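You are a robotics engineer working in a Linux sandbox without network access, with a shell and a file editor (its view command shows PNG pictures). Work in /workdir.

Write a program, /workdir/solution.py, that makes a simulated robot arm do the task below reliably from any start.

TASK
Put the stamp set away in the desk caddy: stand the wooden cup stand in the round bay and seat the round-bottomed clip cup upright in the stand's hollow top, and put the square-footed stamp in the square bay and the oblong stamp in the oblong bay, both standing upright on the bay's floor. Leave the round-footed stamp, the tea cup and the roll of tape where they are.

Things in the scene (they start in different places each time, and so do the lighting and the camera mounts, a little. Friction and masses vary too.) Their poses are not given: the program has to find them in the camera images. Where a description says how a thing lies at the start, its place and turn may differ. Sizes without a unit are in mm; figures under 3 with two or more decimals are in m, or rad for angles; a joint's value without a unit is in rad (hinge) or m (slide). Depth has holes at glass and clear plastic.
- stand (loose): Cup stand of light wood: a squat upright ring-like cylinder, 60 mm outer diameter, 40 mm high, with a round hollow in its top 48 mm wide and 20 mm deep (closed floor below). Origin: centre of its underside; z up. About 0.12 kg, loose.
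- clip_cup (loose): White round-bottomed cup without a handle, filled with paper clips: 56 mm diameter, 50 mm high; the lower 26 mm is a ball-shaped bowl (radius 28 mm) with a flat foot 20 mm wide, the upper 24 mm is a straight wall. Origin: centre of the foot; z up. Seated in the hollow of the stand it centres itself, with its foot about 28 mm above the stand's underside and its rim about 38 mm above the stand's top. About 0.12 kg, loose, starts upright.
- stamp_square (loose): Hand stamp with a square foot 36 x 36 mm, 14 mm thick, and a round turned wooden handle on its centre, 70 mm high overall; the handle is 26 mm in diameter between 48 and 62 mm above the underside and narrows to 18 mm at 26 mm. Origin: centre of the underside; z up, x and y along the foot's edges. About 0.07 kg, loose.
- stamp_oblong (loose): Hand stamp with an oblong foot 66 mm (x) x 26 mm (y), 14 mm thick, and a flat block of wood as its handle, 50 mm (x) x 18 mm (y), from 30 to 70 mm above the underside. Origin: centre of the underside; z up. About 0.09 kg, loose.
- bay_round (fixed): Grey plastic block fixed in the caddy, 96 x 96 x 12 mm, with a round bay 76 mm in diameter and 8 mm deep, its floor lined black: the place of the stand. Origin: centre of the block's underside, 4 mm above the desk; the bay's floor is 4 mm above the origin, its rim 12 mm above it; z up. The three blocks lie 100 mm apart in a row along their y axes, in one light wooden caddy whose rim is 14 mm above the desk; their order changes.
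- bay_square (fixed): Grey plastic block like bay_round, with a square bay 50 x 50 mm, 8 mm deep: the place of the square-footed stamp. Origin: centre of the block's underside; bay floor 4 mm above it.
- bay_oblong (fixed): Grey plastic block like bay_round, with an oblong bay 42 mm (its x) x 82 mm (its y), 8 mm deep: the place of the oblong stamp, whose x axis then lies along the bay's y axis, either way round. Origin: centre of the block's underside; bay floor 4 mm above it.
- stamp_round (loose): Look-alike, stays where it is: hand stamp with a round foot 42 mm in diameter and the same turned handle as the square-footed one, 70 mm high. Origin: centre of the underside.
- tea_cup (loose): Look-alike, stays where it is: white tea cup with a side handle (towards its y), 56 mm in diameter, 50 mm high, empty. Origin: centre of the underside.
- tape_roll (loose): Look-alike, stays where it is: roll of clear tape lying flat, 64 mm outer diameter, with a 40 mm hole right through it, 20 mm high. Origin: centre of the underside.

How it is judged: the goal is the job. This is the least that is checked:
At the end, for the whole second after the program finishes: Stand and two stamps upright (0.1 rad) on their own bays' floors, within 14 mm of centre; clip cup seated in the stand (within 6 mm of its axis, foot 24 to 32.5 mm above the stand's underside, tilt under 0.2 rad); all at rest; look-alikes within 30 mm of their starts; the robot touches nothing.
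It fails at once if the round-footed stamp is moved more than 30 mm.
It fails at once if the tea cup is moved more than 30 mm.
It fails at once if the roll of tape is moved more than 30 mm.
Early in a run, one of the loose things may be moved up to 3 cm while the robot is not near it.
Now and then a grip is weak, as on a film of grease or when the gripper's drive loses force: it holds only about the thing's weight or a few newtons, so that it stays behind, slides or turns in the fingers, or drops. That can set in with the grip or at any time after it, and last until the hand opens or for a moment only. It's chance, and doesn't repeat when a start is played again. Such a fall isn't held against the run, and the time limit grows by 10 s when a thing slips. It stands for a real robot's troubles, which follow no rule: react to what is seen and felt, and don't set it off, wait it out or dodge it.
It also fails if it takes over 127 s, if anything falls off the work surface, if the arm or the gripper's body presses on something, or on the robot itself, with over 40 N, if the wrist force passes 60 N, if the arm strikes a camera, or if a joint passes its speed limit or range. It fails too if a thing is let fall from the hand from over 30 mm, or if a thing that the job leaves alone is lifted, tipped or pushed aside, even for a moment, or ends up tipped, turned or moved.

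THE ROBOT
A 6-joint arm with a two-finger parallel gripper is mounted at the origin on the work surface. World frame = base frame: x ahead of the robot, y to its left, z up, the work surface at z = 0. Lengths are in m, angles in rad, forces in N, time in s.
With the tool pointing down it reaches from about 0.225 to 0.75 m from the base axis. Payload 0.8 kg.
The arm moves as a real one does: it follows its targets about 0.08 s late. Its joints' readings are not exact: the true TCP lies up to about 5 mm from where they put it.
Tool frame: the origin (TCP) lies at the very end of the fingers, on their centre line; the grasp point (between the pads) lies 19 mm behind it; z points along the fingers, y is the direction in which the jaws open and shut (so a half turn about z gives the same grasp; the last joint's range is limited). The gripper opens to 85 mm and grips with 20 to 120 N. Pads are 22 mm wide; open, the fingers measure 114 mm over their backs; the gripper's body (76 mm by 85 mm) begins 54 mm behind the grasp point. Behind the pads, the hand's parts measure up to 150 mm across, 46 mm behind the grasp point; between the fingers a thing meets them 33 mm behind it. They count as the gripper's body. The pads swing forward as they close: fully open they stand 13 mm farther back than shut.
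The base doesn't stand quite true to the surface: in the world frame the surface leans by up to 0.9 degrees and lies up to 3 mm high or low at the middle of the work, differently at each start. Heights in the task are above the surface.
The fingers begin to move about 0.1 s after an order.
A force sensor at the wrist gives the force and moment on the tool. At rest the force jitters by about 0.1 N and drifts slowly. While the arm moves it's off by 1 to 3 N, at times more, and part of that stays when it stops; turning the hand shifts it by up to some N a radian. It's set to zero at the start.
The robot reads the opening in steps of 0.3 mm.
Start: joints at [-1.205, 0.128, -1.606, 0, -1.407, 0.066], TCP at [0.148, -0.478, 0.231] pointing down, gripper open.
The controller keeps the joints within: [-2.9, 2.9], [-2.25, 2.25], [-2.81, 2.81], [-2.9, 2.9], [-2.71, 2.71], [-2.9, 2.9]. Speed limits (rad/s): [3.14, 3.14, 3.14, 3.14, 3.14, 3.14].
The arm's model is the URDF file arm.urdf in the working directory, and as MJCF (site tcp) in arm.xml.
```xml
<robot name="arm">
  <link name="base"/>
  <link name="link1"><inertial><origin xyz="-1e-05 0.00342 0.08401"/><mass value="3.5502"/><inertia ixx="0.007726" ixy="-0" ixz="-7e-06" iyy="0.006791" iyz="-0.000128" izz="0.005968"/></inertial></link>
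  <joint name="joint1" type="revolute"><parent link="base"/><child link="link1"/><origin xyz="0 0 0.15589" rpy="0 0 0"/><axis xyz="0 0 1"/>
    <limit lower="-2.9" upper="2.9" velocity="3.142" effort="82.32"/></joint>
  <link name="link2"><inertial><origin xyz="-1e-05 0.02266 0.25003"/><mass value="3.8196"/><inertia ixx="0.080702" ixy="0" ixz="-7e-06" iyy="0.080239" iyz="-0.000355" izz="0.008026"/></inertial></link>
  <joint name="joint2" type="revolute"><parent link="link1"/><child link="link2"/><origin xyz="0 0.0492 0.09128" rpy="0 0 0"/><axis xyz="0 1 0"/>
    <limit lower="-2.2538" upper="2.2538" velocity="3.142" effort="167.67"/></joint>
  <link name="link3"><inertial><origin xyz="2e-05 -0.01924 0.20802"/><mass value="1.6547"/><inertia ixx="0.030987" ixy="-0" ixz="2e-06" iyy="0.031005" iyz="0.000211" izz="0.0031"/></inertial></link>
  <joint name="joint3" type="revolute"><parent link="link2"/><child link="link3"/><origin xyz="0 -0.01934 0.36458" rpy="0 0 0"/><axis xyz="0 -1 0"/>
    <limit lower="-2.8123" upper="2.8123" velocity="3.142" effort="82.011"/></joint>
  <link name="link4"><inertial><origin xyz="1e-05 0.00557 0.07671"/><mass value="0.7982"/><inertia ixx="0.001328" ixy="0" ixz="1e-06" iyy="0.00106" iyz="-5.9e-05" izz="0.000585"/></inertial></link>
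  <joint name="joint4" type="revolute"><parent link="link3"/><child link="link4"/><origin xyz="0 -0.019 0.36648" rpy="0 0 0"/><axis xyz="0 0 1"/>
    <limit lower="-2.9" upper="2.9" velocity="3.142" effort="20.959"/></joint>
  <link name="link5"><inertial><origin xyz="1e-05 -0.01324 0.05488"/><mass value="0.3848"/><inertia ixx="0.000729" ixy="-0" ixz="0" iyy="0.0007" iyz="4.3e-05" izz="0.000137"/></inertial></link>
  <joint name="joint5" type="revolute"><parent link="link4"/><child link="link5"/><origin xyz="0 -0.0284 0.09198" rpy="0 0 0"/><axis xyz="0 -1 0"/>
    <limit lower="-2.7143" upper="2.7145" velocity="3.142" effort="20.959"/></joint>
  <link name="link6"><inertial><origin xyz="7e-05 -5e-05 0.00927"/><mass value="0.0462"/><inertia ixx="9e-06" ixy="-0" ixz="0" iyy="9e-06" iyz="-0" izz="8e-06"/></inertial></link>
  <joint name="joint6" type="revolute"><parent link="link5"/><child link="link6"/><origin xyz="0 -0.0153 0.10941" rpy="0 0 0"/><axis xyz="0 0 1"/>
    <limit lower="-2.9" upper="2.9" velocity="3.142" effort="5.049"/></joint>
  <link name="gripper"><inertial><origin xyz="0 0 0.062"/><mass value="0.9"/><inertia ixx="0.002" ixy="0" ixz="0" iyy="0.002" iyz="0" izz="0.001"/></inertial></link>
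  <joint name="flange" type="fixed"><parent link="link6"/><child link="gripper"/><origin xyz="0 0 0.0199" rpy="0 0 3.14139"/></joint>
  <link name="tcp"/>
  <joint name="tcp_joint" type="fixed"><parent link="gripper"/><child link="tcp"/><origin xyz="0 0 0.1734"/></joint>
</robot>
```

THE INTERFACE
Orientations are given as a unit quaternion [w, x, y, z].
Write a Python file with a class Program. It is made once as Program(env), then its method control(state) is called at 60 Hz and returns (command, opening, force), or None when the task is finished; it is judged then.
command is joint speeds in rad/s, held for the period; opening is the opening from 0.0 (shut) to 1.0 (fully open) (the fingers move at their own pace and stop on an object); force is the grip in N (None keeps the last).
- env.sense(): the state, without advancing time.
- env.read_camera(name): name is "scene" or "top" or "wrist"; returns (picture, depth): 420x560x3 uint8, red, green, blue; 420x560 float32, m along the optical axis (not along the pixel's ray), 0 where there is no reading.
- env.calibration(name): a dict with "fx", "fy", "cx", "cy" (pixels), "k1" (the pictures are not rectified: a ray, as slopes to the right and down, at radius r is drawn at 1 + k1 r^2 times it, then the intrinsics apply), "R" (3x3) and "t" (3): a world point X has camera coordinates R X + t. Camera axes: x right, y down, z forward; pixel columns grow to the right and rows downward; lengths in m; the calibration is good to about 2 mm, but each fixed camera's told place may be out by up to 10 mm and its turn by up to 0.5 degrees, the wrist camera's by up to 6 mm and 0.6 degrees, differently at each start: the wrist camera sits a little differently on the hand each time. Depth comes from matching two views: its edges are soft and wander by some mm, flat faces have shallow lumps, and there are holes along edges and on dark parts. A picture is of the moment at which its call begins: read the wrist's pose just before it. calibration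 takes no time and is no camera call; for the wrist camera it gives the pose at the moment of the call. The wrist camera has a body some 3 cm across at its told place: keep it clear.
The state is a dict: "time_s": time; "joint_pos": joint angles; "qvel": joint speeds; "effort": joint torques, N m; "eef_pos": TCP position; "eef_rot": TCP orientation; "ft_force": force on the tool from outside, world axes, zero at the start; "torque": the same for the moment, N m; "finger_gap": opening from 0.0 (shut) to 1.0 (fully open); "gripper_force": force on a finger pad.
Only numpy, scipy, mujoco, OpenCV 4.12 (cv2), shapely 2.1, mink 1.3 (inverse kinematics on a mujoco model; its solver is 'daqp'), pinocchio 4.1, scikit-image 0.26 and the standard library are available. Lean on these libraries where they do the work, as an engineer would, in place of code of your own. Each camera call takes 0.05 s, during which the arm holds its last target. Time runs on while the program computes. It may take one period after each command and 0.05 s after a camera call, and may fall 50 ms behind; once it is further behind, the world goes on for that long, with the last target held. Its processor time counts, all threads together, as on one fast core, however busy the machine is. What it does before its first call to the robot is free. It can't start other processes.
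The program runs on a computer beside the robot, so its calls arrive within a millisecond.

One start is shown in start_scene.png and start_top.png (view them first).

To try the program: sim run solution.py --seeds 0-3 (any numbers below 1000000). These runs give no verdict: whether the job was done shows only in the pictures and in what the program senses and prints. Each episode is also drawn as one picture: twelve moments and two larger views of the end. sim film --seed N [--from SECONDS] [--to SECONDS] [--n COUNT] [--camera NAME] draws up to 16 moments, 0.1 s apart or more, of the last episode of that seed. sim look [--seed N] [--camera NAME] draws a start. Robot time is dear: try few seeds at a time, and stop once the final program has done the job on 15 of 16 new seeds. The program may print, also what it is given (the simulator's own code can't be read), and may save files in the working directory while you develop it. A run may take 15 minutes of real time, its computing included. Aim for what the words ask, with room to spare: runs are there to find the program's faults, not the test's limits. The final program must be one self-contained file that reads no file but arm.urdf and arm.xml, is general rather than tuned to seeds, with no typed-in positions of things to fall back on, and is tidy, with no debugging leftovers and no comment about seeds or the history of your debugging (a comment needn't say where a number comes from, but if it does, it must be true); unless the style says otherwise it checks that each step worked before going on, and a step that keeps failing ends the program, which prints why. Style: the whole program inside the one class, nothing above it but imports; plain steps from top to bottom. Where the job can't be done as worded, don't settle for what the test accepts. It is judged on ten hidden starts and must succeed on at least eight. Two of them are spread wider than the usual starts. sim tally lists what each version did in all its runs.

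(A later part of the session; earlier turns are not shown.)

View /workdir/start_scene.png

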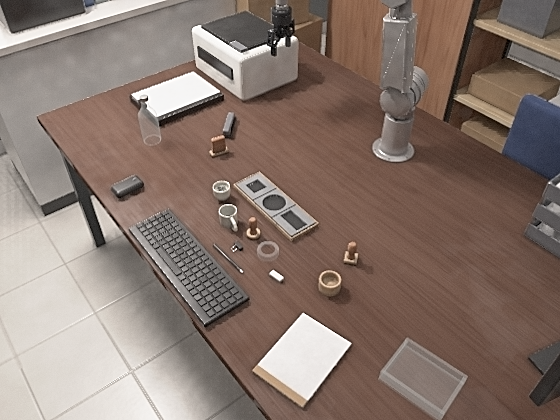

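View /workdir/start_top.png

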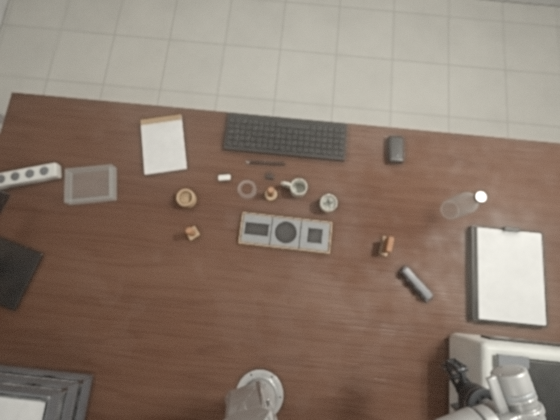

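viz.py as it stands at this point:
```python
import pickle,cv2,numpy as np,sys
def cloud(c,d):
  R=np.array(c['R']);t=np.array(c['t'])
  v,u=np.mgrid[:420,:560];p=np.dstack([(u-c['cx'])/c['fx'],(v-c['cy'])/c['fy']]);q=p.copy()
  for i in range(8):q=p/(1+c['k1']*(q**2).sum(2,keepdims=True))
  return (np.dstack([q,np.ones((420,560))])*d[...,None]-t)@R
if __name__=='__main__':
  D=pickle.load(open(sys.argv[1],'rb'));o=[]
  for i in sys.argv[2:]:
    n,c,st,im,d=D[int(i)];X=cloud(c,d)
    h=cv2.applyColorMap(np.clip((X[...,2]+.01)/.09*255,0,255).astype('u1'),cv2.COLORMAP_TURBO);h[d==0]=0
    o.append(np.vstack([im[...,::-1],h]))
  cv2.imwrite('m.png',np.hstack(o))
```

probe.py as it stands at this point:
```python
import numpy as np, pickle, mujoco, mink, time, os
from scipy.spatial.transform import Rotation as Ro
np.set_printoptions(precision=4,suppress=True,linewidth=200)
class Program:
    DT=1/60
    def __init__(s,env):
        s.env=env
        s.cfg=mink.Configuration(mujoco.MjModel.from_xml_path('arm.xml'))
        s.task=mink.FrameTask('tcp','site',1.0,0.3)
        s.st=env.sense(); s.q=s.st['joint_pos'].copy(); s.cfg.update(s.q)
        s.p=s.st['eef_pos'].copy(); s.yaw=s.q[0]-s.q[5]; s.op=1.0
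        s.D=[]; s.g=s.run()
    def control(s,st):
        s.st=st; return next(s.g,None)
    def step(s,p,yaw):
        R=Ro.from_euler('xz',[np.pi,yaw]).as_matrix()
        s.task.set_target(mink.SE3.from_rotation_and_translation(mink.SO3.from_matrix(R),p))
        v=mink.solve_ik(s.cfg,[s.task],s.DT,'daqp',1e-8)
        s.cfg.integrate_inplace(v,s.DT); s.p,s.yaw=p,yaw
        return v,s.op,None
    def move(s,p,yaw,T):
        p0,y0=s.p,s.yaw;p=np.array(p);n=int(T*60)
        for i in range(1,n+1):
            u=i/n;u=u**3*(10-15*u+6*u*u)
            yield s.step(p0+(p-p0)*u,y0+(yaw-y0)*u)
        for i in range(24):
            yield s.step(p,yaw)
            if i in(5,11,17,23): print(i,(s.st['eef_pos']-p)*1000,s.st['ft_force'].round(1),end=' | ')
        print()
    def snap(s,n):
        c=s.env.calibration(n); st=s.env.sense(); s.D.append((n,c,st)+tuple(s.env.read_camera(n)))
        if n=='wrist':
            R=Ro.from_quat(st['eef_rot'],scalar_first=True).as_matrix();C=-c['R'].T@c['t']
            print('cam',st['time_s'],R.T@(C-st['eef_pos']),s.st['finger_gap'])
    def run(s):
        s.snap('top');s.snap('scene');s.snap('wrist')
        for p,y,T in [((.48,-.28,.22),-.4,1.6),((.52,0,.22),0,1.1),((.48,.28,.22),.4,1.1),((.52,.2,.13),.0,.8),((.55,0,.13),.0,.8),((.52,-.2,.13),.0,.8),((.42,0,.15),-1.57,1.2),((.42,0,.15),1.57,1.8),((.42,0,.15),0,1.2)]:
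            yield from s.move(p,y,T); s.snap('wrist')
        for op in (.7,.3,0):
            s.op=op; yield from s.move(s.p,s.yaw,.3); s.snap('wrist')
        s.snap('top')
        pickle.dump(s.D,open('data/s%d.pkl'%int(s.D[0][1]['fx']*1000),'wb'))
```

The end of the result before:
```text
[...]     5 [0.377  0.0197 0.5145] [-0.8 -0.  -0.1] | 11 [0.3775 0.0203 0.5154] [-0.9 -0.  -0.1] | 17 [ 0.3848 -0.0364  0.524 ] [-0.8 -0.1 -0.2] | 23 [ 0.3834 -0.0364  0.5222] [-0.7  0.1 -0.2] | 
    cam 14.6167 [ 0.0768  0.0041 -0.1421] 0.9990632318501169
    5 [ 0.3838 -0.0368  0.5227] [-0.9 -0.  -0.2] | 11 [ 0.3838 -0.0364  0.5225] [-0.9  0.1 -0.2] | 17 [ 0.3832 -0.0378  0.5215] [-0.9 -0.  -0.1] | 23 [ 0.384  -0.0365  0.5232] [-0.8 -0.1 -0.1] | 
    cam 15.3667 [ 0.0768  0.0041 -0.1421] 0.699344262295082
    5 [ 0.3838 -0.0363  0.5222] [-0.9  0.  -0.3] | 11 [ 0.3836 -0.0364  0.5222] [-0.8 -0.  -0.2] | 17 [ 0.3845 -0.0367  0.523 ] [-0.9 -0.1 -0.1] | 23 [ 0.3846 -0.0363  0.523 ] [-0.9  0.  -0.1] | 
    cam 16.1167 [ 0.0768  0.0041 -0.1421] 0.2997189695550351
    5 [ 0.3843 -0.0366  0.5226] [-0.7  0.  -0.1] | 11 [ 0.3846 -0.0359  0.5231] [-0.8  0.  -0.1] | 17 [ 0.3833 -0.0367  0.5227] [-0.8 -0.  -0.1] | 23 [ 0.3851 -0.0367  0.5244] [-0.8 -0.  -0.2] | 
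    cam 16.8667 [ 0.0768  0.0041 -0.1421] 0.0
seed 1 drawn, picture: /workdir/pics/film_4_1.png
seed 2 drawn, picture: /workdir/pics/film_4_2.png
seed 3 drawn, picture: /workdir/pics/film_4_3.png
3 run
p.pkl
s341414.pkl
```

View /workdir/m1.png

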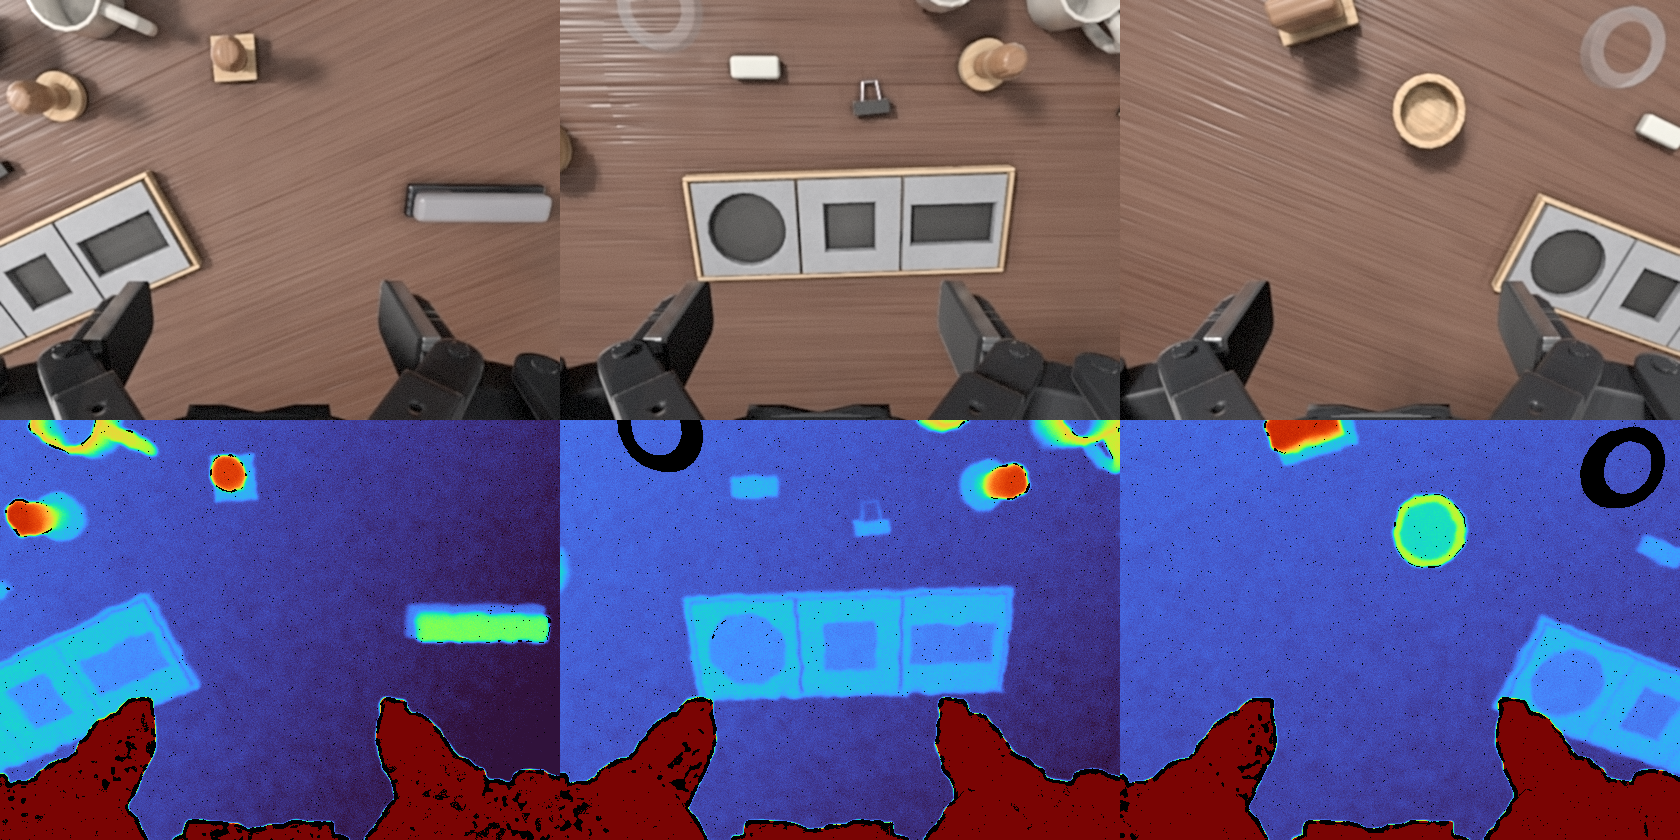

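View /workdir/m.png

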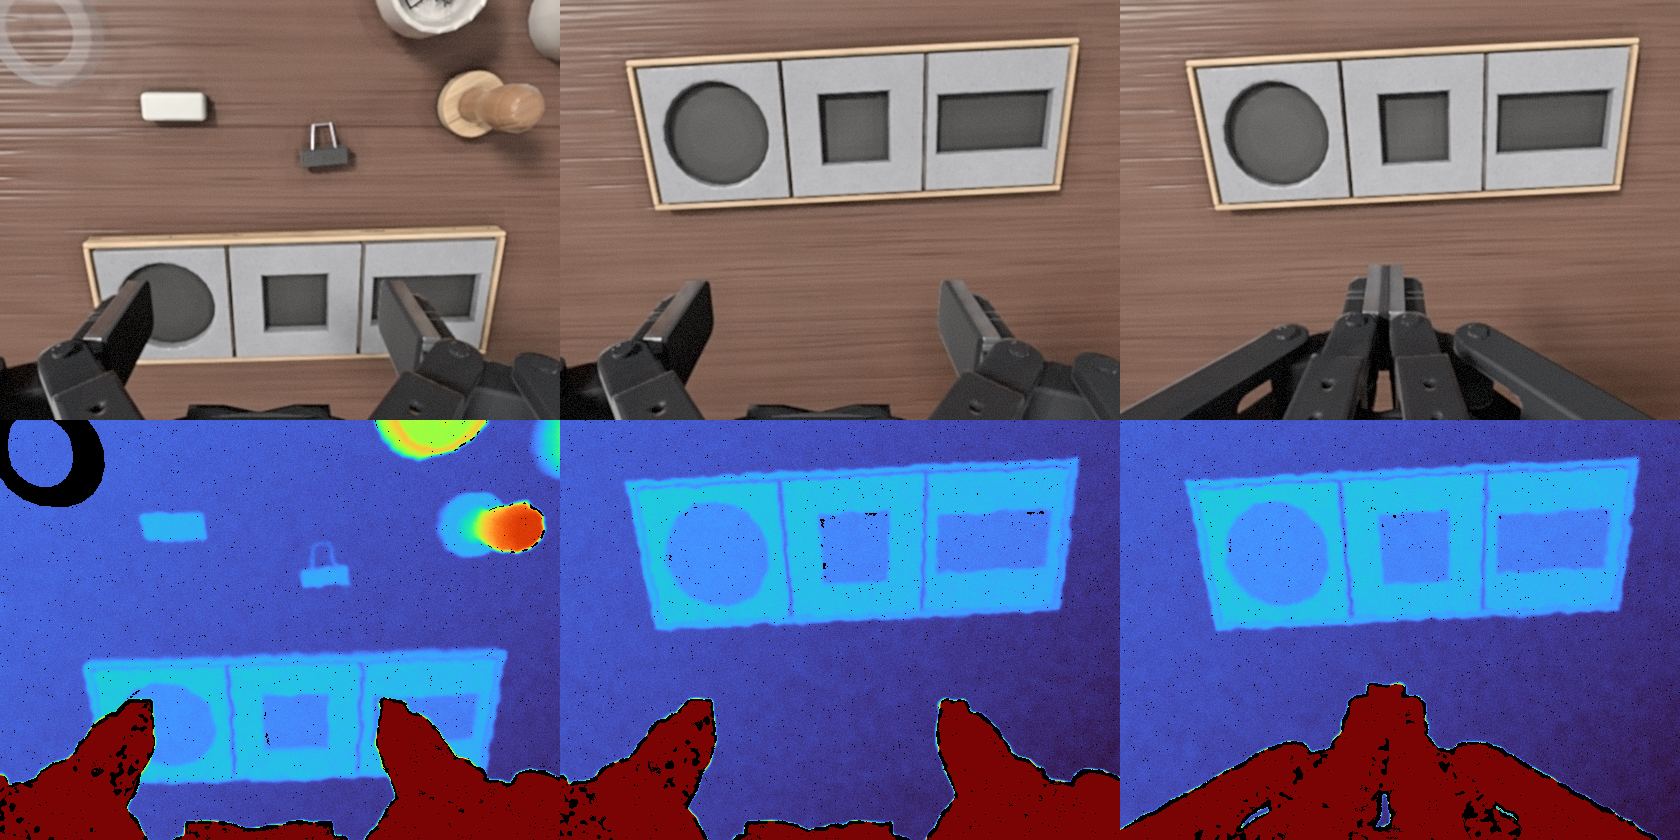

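```bash
cd /workdir; mv data/s341414.pkl data/s3.pkl; sed -i "s#'data/s%d.pkl'%int(s.D\[0\]\[1\]\['fx'\]\*1000)#'data/s%d.pkl'%time.time()#; s/if i in(5,11,17,23): print.*/pass/; s/^        print()//; s/print('cam'.*//; s/((.48,-.28,.22),-.4,1.6),((.52,0,.22),0,1.1),((.48,.28,.22),.4,1.1),((.52,.2,.13),.0,.8),((.55,0,.13),.0,.8),((.52,-.2,.13),.0,.8)/((.54,-.26,.22),-.3,1.6),((.6,0,.22),0,1.1),((.54,.28,.22),.3,1.1),((.56,.2,.13),.0,.8),((.6,0,.13),.0,.8),((.56,-.2,.13),.0,.8)/; s/1.57,1.8/1.57,2.1/" probe.py; sim run probe.py --seeds 4-6; ls data
cat > an.py <<'E'
import pickle,cv2,numpy as np,sys,glob
from viz import cloud
from scipy.spatial.transform import Rotation as Ro
np.set_printoptions(precision=1,suppress=True,linewidth=200)
rows=[]
for f in sorted(glob.glob('data/s*.pkl')):
  D=pickle.load(open(f,'rb'));print(f);o=[]
  for i in (11,14):
    n,c,st,im,d=D[i];X=cloud(c,d);R=Ro.from_quat(st['eef_rot'],scalar_first=True).as_matrix()
    T=((X-st['eef_pos'])@R)[d>0]*1000;T=T[(T[:,2]<20)&(T[:,2]>-60)]
    for a,b in((1,2),(0,2)):
      img=np.zeros((400,400 if a==0 else 700,3),'u1');W=img.shape[1]
      for k in range(-60,61,10):
        cv2.line(img,(W//2+k*5,0),(W//2+k*5,400),(70,70,70) if k else (0,0,255));cv2.line(img,(0,300+k*5),(W,300+k*5),(70,70,70) if k else (0,0,255))
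      if i==11 and a==0: continue
      u=(T[:,a]*5+W//2).astype(int).clip(0,W-1);v=(T[:,b]*5+300).astype(int).clip(0,399);img[v,u]=255;o.append(img)
  rows.append(np.hstack(o))
  for i in (9,10,11):
    n,c,st,im,d=D[i];X=cloud(c,d);m=(d>0)&(abs(X[...,2])<.02);P=X[m][::10]
    A=np.c_[P[:,:2]-[.42,0],np.ones(len(P))];k=np.ones(len(P),bool)
    for t in(.008,.004,.002,.002):
      w=np.linalg.lstsq(A[k],P[k,2],rcond=None)[0];k=abs(A@w-P[:,2])<t
    h=X[...,2]-(X[...,:2]-[.42,0])@w[:2]-w[2]
    mm=((h>.008)&(h<.02)&(d>0)).astype('u1');_,L,S,_=cv2.connectedComponentsWithStats(mm);j=1+S[1:,4].argmax()
    print(i,w*1000,(A@w-P[:,2])[k].std()*1000,np.median(h[L==j])*1000,np.array(cv2.minAreaRect((X[L==j][:,:2]*1000).astype('f4'))[:2]).ravel())
cv2.imwrite('m.png',np.vstack(rows))
E
python an.py
```

View /workdir/m.png

```text
seed 4: ran (18.57 s, 0.07 s of it while the program computed)
  peaks (forces smoothed over 0.04 s; joint_speed as a share of its limit): {'wrist_N': 1.73, 'joint_speed': 0.93}
seed 5: ran (18.59 s, 0.09 s of it while the program computed)
  peaks (forces smoothed over 0.04 s; joint_speed as a share of its limit): {'wrist_N': 1.73, 'joint_speed': 0.93}
seed 6: ran (18.5 s)
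  peaks (forces smoothed over 0.04 s; joint_speed as a share of its limit): {'wrist_N': 1.73, 'joint_speed': 0.93}
seed 4 drawn, picture: /workdir/pics/film_7_4.png
seed 5 drawn, picture: /workdir/pics/film_7_5.png
seed 6 drawn, picture: /workdir/pics/film_7_6.png
3 run
p.pkl
s1799219097.pkl
s1799219099.pkl
s3.pkl
data/s1799219097.pkl
9 [-6.9  2.6 -2.6] 0.7238658478251286 14.442370198236816 [433.9  13.  307.5 118.4]
10 [-13.   -4.   -2.6] 0.7166944725462467 14.679526820519436 [429.3  -6.9 297.2 113. ]
11 [-1.  14.6 -5.2] 0.7212454606851307 14.691311013563908 [458.2 -27.4 319.9 112.2]
data/s1799219099.pkl
9 [-7.7  7.6  8.1] 0.7084573304854059 14.191096814064466 [444.6 -42.3 183.4 112. ]
10 [-16.    1.3   8.2] 0.7176284788529681 14.757159719597876 [445.3 -78.7 254.3 121.7]
11 [-15.    8.6   8.2] 0.7069053737183527 14.812240560757761 [442.5 -89.1 273.1 112.3]
data/s3.pkl
9 [19.1  9.2 -3.6] 0.7152284887824624 14.923380025155385 [470.9   2.8 112.8 277.2]
10 [ 8.2  3.7 -3.6] 0.7250417007286775 14.682466521849088 [469.9 -21.6 112.7 317.2]
11 [11.7 11.8 -3.6] 0.7118387437002216 14.699600929815606 [469.6 -18.7 111.9 319.7]
```

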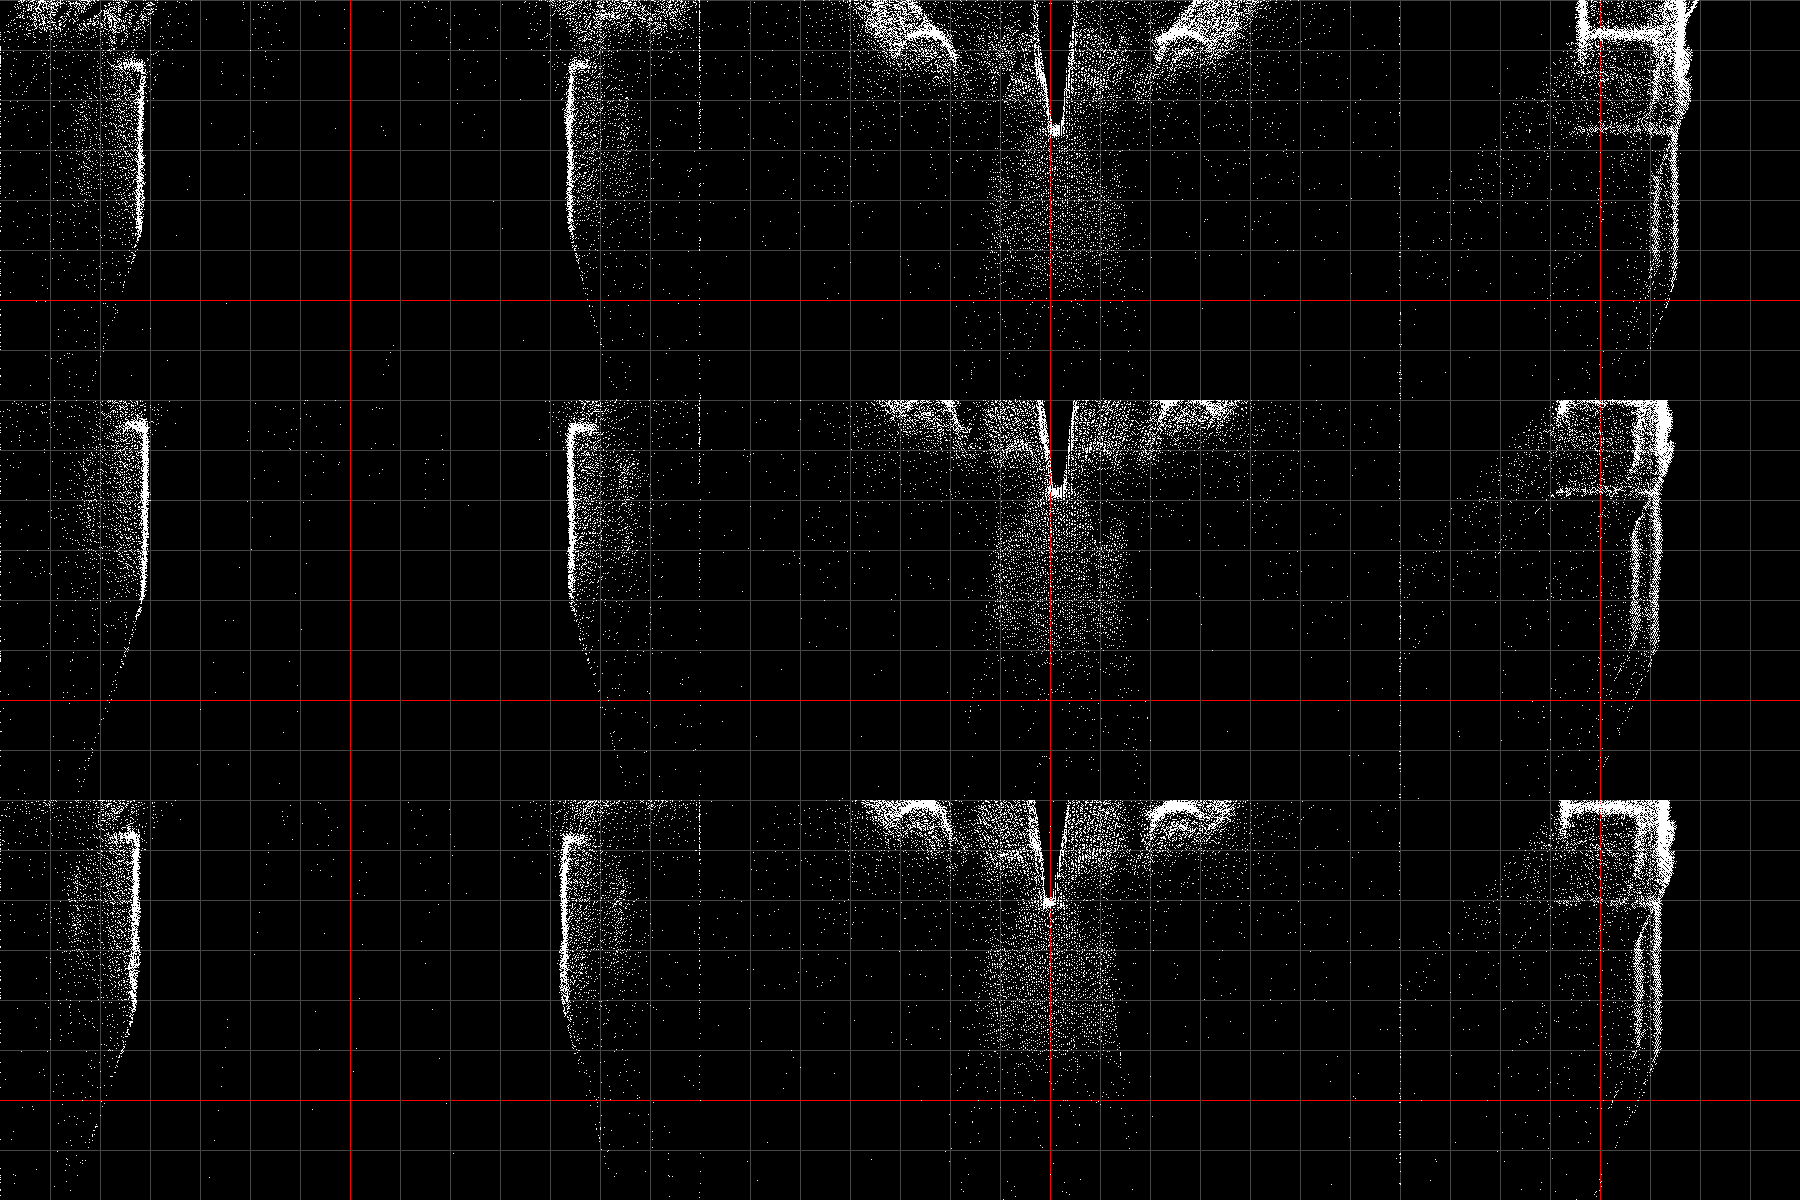

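```bash
cd /workdir; cat > an2.py <<'E'
import pickle,cv2,numpy as np,sys,glob
from viz import cloud
from scipy.spatial.transform import Rotation as Ro
from scipy import ndimage as ni
np.set_printoptions(precision=1,suppress=True,linewidth=200)
tiles=[]
for f in sorted(glob.glob('data/s*.pkl')):
  D=pickle.load(open(f,'rb'))
  for i in (2,3,7,11):
    n,c,st,im,d=D[i];X=cloud(c,d);R=Ro.from_quat(st['eef_rot'],scalar_first=True).as_matrix()
    T=((X-st['eef_pos'])@R)[d>0]*1000
    T=T[(T[:,2]>-60)&(T[:,2]<0)&(abs(T[:,0])<22)&(abs(abs(T[:,1])-42.5)<14)]
    M=T[abs(T[:,2]+32)<9];l,r=np.median(M[(M[:,1]<0)&(abs(M[:,0])<5),1]),np.median(M[(M[:,1]>0)&(abs(M[:,0])<5),1]);y=(l+r)/2
    out=abs(T[:,1]-y)-(r-l)/2;S=T[(out>1)&(out<4)]
    x=np.median(S[abs(S[:,2]+32)<9,0]);z=np.median(S[(S[:,0]<x-4)&(S[:,2]<-40),2])
    print(f,np.array([x,y,z,r-l]),len(S[(S[:,0]<x-4)&(S[:,2]<-40)]))
  for i in (6,7,8):
    n,c,st,im,d=D[i];X=cloud(c,d);m=(d>0)&(abs(X[...,2])<.02);P=X[m][::10]
    A=np.c_[P[:,:2],np.ones(len(P))];k=np.ones(len(P),bool)
    for t in(.008,.004,.002,.002):
      w=np.linalg.lstsq(A[k],P[k,2],rcond=None)[0];k=abs(A@w-P[:,2])<t
    h=X[...,2]-X[...,:2]@w[:2]-w[2]
    L,N=ni.label((h>.005)&(h<.1)&(d>0))
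    for j,s in enumerate(ni.find_objects(L),1):
      m=L==j
      if m.sum()<800 or h[m].max()<.035 or s[0].start==0 or s[1].start==0 or s[1].stop==560 or m.sum()>20000:continue
      top=np.percentile(h[m],97);Q=np.c_[X[m][:,:2],h[m]]*1000;ce,sz,an=cv2.minAreaRect(Q[Q[:,2]>top*1000-4,:2].astype('f4'))
      img=np.zeros((300,600,3),'u1')
      for k in range(0,81,10):cv2.line(img,(0,299-k*4),(600,299-k*4),(70,70,70));cv2.line(img,(k*4,0),(k*4,300),(70,70,70))
      U=Q[:,:2]-ce;a=np.radians(an);U=U@np.array([[np.cos(a),-np.sin(a)],[np.sin(a),np.cos(a)]])
      v=(299-Q[:,2]*4).astype(int).clip(0,299)
      if max(sz)>1.6*min(sz): img[v,(abs(U[:,0])*4).astype(int).clip(0,599)]=255;img[v,(160+abs(U[:,1])*4).astype(int).clip(0,599)]=(0,255,255)
      else: img[v,(np.hypot(*U.T)*4).astype(int).clip(0,599)]=255
      cr=im[max(s[0].start-15,0):s[0].stop+15,max(s[1].start-15,0):s[1].stop+15,::-1];img[:,300:]=cv2.resize(cr,(300,300));tiles.append(img)
tiles=tiles[:15]
while len(tiles)%3:tiles.append(tiles[0]*0)
cv2.imwrite('m.png',np.vstack([np.hstack(tiles[i:i+3]) for i in range(0,len(tiles),3)]))
E
python an2.py; python viz.py data/s1799219097.pkl 3 4 5; cp m.png m1.png; python an2.py >/dev/null
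```

View /workdir/m.png

View /workdir/m1.png

```text
data/s1799219097.pkl [ 11.8  -0.2 -44.8  86. ] 42
data/s1799219097.pkl [ 11.6  -0.2 -45.1  85.7] 36
data/s1799219097.pkl [ 11.7  -0.1 -45.2  86.3] 40
data/s1799219097.pkl [ 14.8   1.  -47.3  86. ] 11
data/s1799219099.pkl [ 11.1   1.6 -54.7  85.3] 136
data/s1799219099.pkl [ 11.1   1.5 -54.3  85.3] 129
data/s1799219099.pkl [ 11.1   1.7 -54.7  85.3] 118
data/s1799219099.pkl [ 11.1   1.6 -54.9  85.1] 145
data/s3.pkl [ 11.4  -0.  -52.5  85.6] 65
data/s3.pkl [ 11.4  -0.1 -52.4  85.8] 47
data/s3.pkl [ 11.4  -0.1 -53.   85.9] 72
data/s3.pkl [ 11.5  -0.1 -52.7  85.8] 86
```

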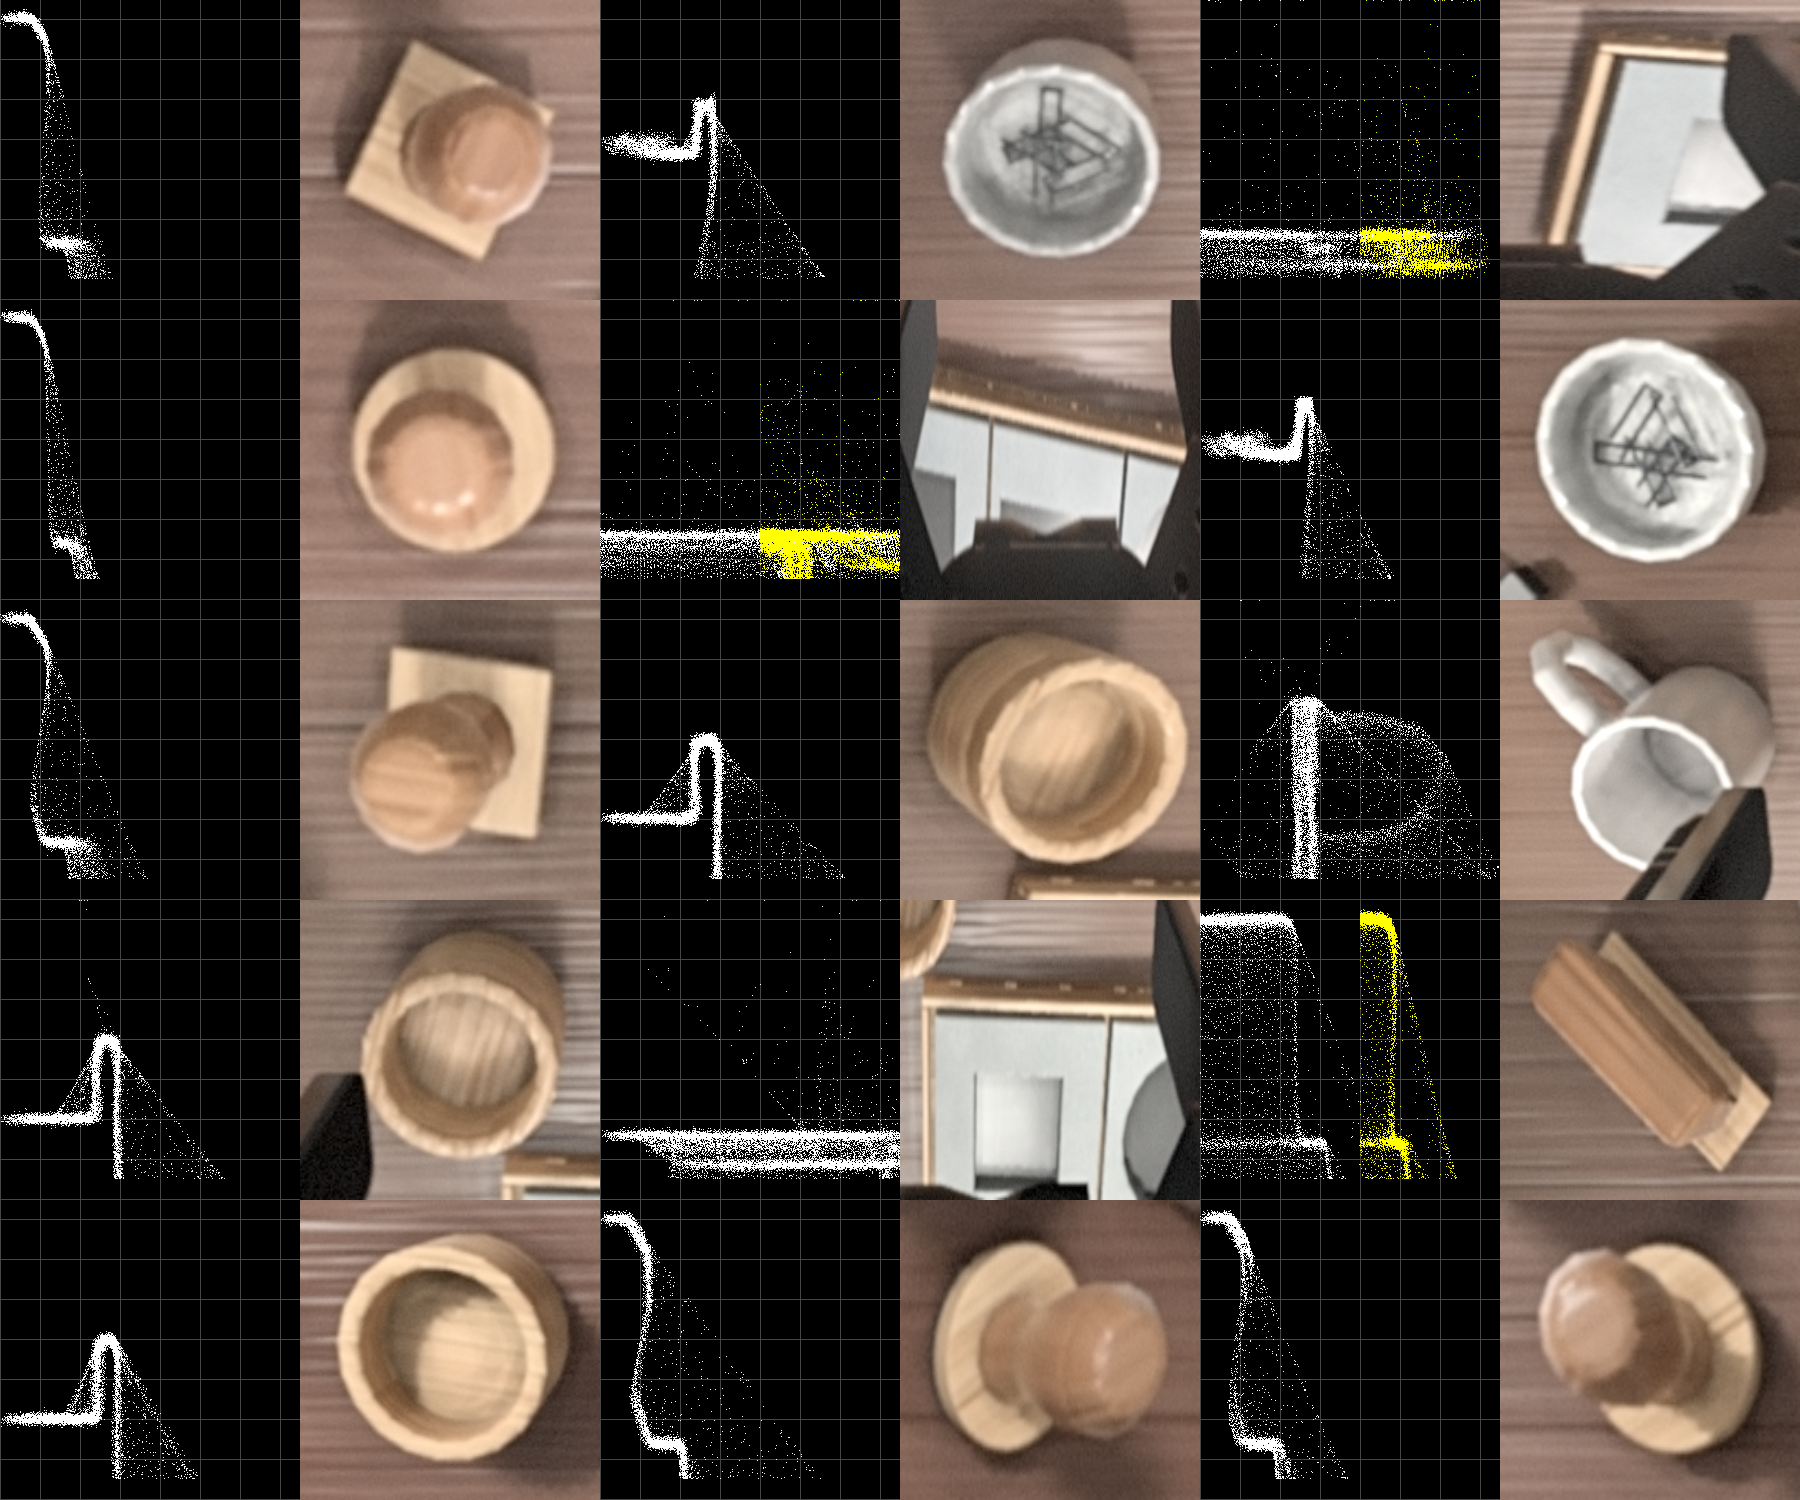

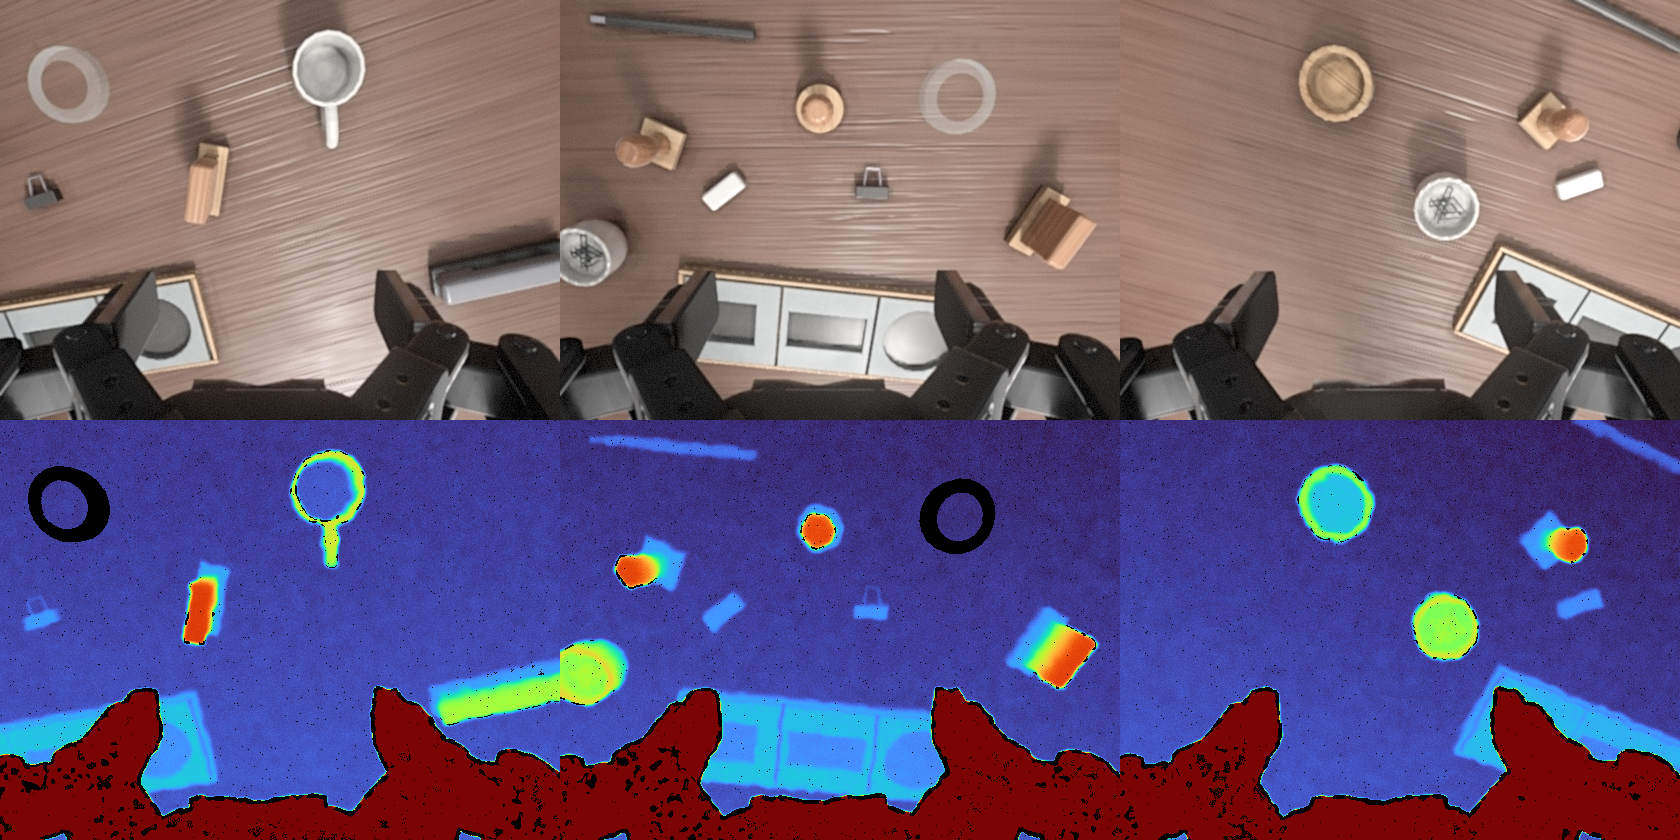

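```bash
cd /workdir; sed -i 's/for i in (2,3,7,11)/for i in range(2,12)/' an2.py; python an2.py | head -22;  python viz.py data/s1799219097.pkl 2 7 11; python - <<'E'
import pickle,numpy as np,glob
from scipy.spatial.transform import Rotation as Ro
np.set_printoptions(precision=4,suppress=True,linewidth=200)
D=pickle.load(open('/workdir/data/s1799219097.pkl','rb'))
for n,c,st,im,d in D[2:12]:
    R=Ro.from_quat(st['eef_rot'],scalar_first=True).as_matrix();C=-c['R'].T@c['t']
    print(st['time_s'],R.T@(C-st['eef_pos']),Ro.from_matrix(R.T@c['R'].T).as_rotvec(),c['fx'])
E
```

View /workdir/m.png

```text
data/s1799219097.pkl [ 11.8  -0.2 -44.8  86. ] 42
data/s1799219097.pkl [ 11.6  -0.2 -45.1  85.7] 36
data/s1799219097.pkl [ 11.8  -0.2 -45.1  86. ] 48
data/s1799219097.pkl [ 11.7  -0.3 -45.4  85.9] 46
data/s1799219097.pkl [ 11.7  -0.2 -45.1  86. ] 35
data/s1799219097.pkl [ 11.7  -0.1 -45.2  86.3] 40
data/s1799219097.pkl [ 14.9   1.1 -47.2  86.1] 20
data/s1799219097.pkl [ 11.6  -0.2 -45.2  86.1] 37
data/s1799219097.pkl [ 11.7  -0.3 -45.3  85.8] 23
data/s1799219097.pkl [ 14.8   1.  -47.3  86. ] 11
data/s1799219099.pkl [ 11.1   1.6 -54.7  85.3] 136
data/s1799219099.pkl [ 11.1   1.5 -54.3  85.3] 129
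data/s1799219099.pkl [ 11.1   1.5 -54.7  85.1] 152
data/s1799219099.pkl [ 11.1   1.6 -54.8  85.4] 118
data/s1799219099.pkl [ 11.1   1.7 -54.8  85.5] 121
data/s1799219099.pkl [ 11.1   1.7 -54.7  85.3] 118
data/s1799219099.pkl [ 11.1   1.6 -54.4  85.2] 120
data/s1799219099.pkl [ 11.    1.5 -54.6  85.4] 101
data/s1799219099.pkl [ 11.2   1.7 -54.6  85.2] 155
data/s1799219099.pkl [ 11.1   1.6 -54.9  85.1] 145
data/s3.pkl [ 11.4  -0.  -52.5  85.6] 65
data/s3.pkl [ 11.4  -0.1 -52.4  85.8] 47
0.1667 [ 0.0768  0.0041 -0.1421] [-0.2377 -0.2386  1.5573] 382.35185302473076
2.2167 [ 0.0768  0.0041 -0.1421] [-0.2377 -0.2386  1.5573] 382.35185302473076
3.7667 [ 0.0768  0.0041 -0.1421] [-0.2377 -0.2386  1.5573] 382.35185302473076
5.3167 [ 0.0768  0.0041 -0.1421] [-0.2377 -0.2386  1.5573] 382.35185302473076
6.5667 [ 0.0768  0.0041 -0.1421] [-0.2377 -0.2386  1.5573] 382.35185302473076
7.8167 [ 0.0768  0.0041 -0.1421] [-0.2377 -0.2386  1.5573] 382.35185302473076
9.0917 [ 0.0768  0.0041 -0.1421] [-0.2377 -0.2386  1.5573] 382.35185302473076
10.7417 [ 0.0768  0.0041 -0.1421] [-0.2377 -0.2386  1.5573] 382.35185302473076
13.2667 [ 0.0768  0.0041 -0.1421] [-0.2377 -0.2386  1.5573] 382.35185302473076
14.9417 [ 0.0768  0.0041 -0.1421] [-0.2377 -0.2386  1.5573] 382.35185302473076
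```

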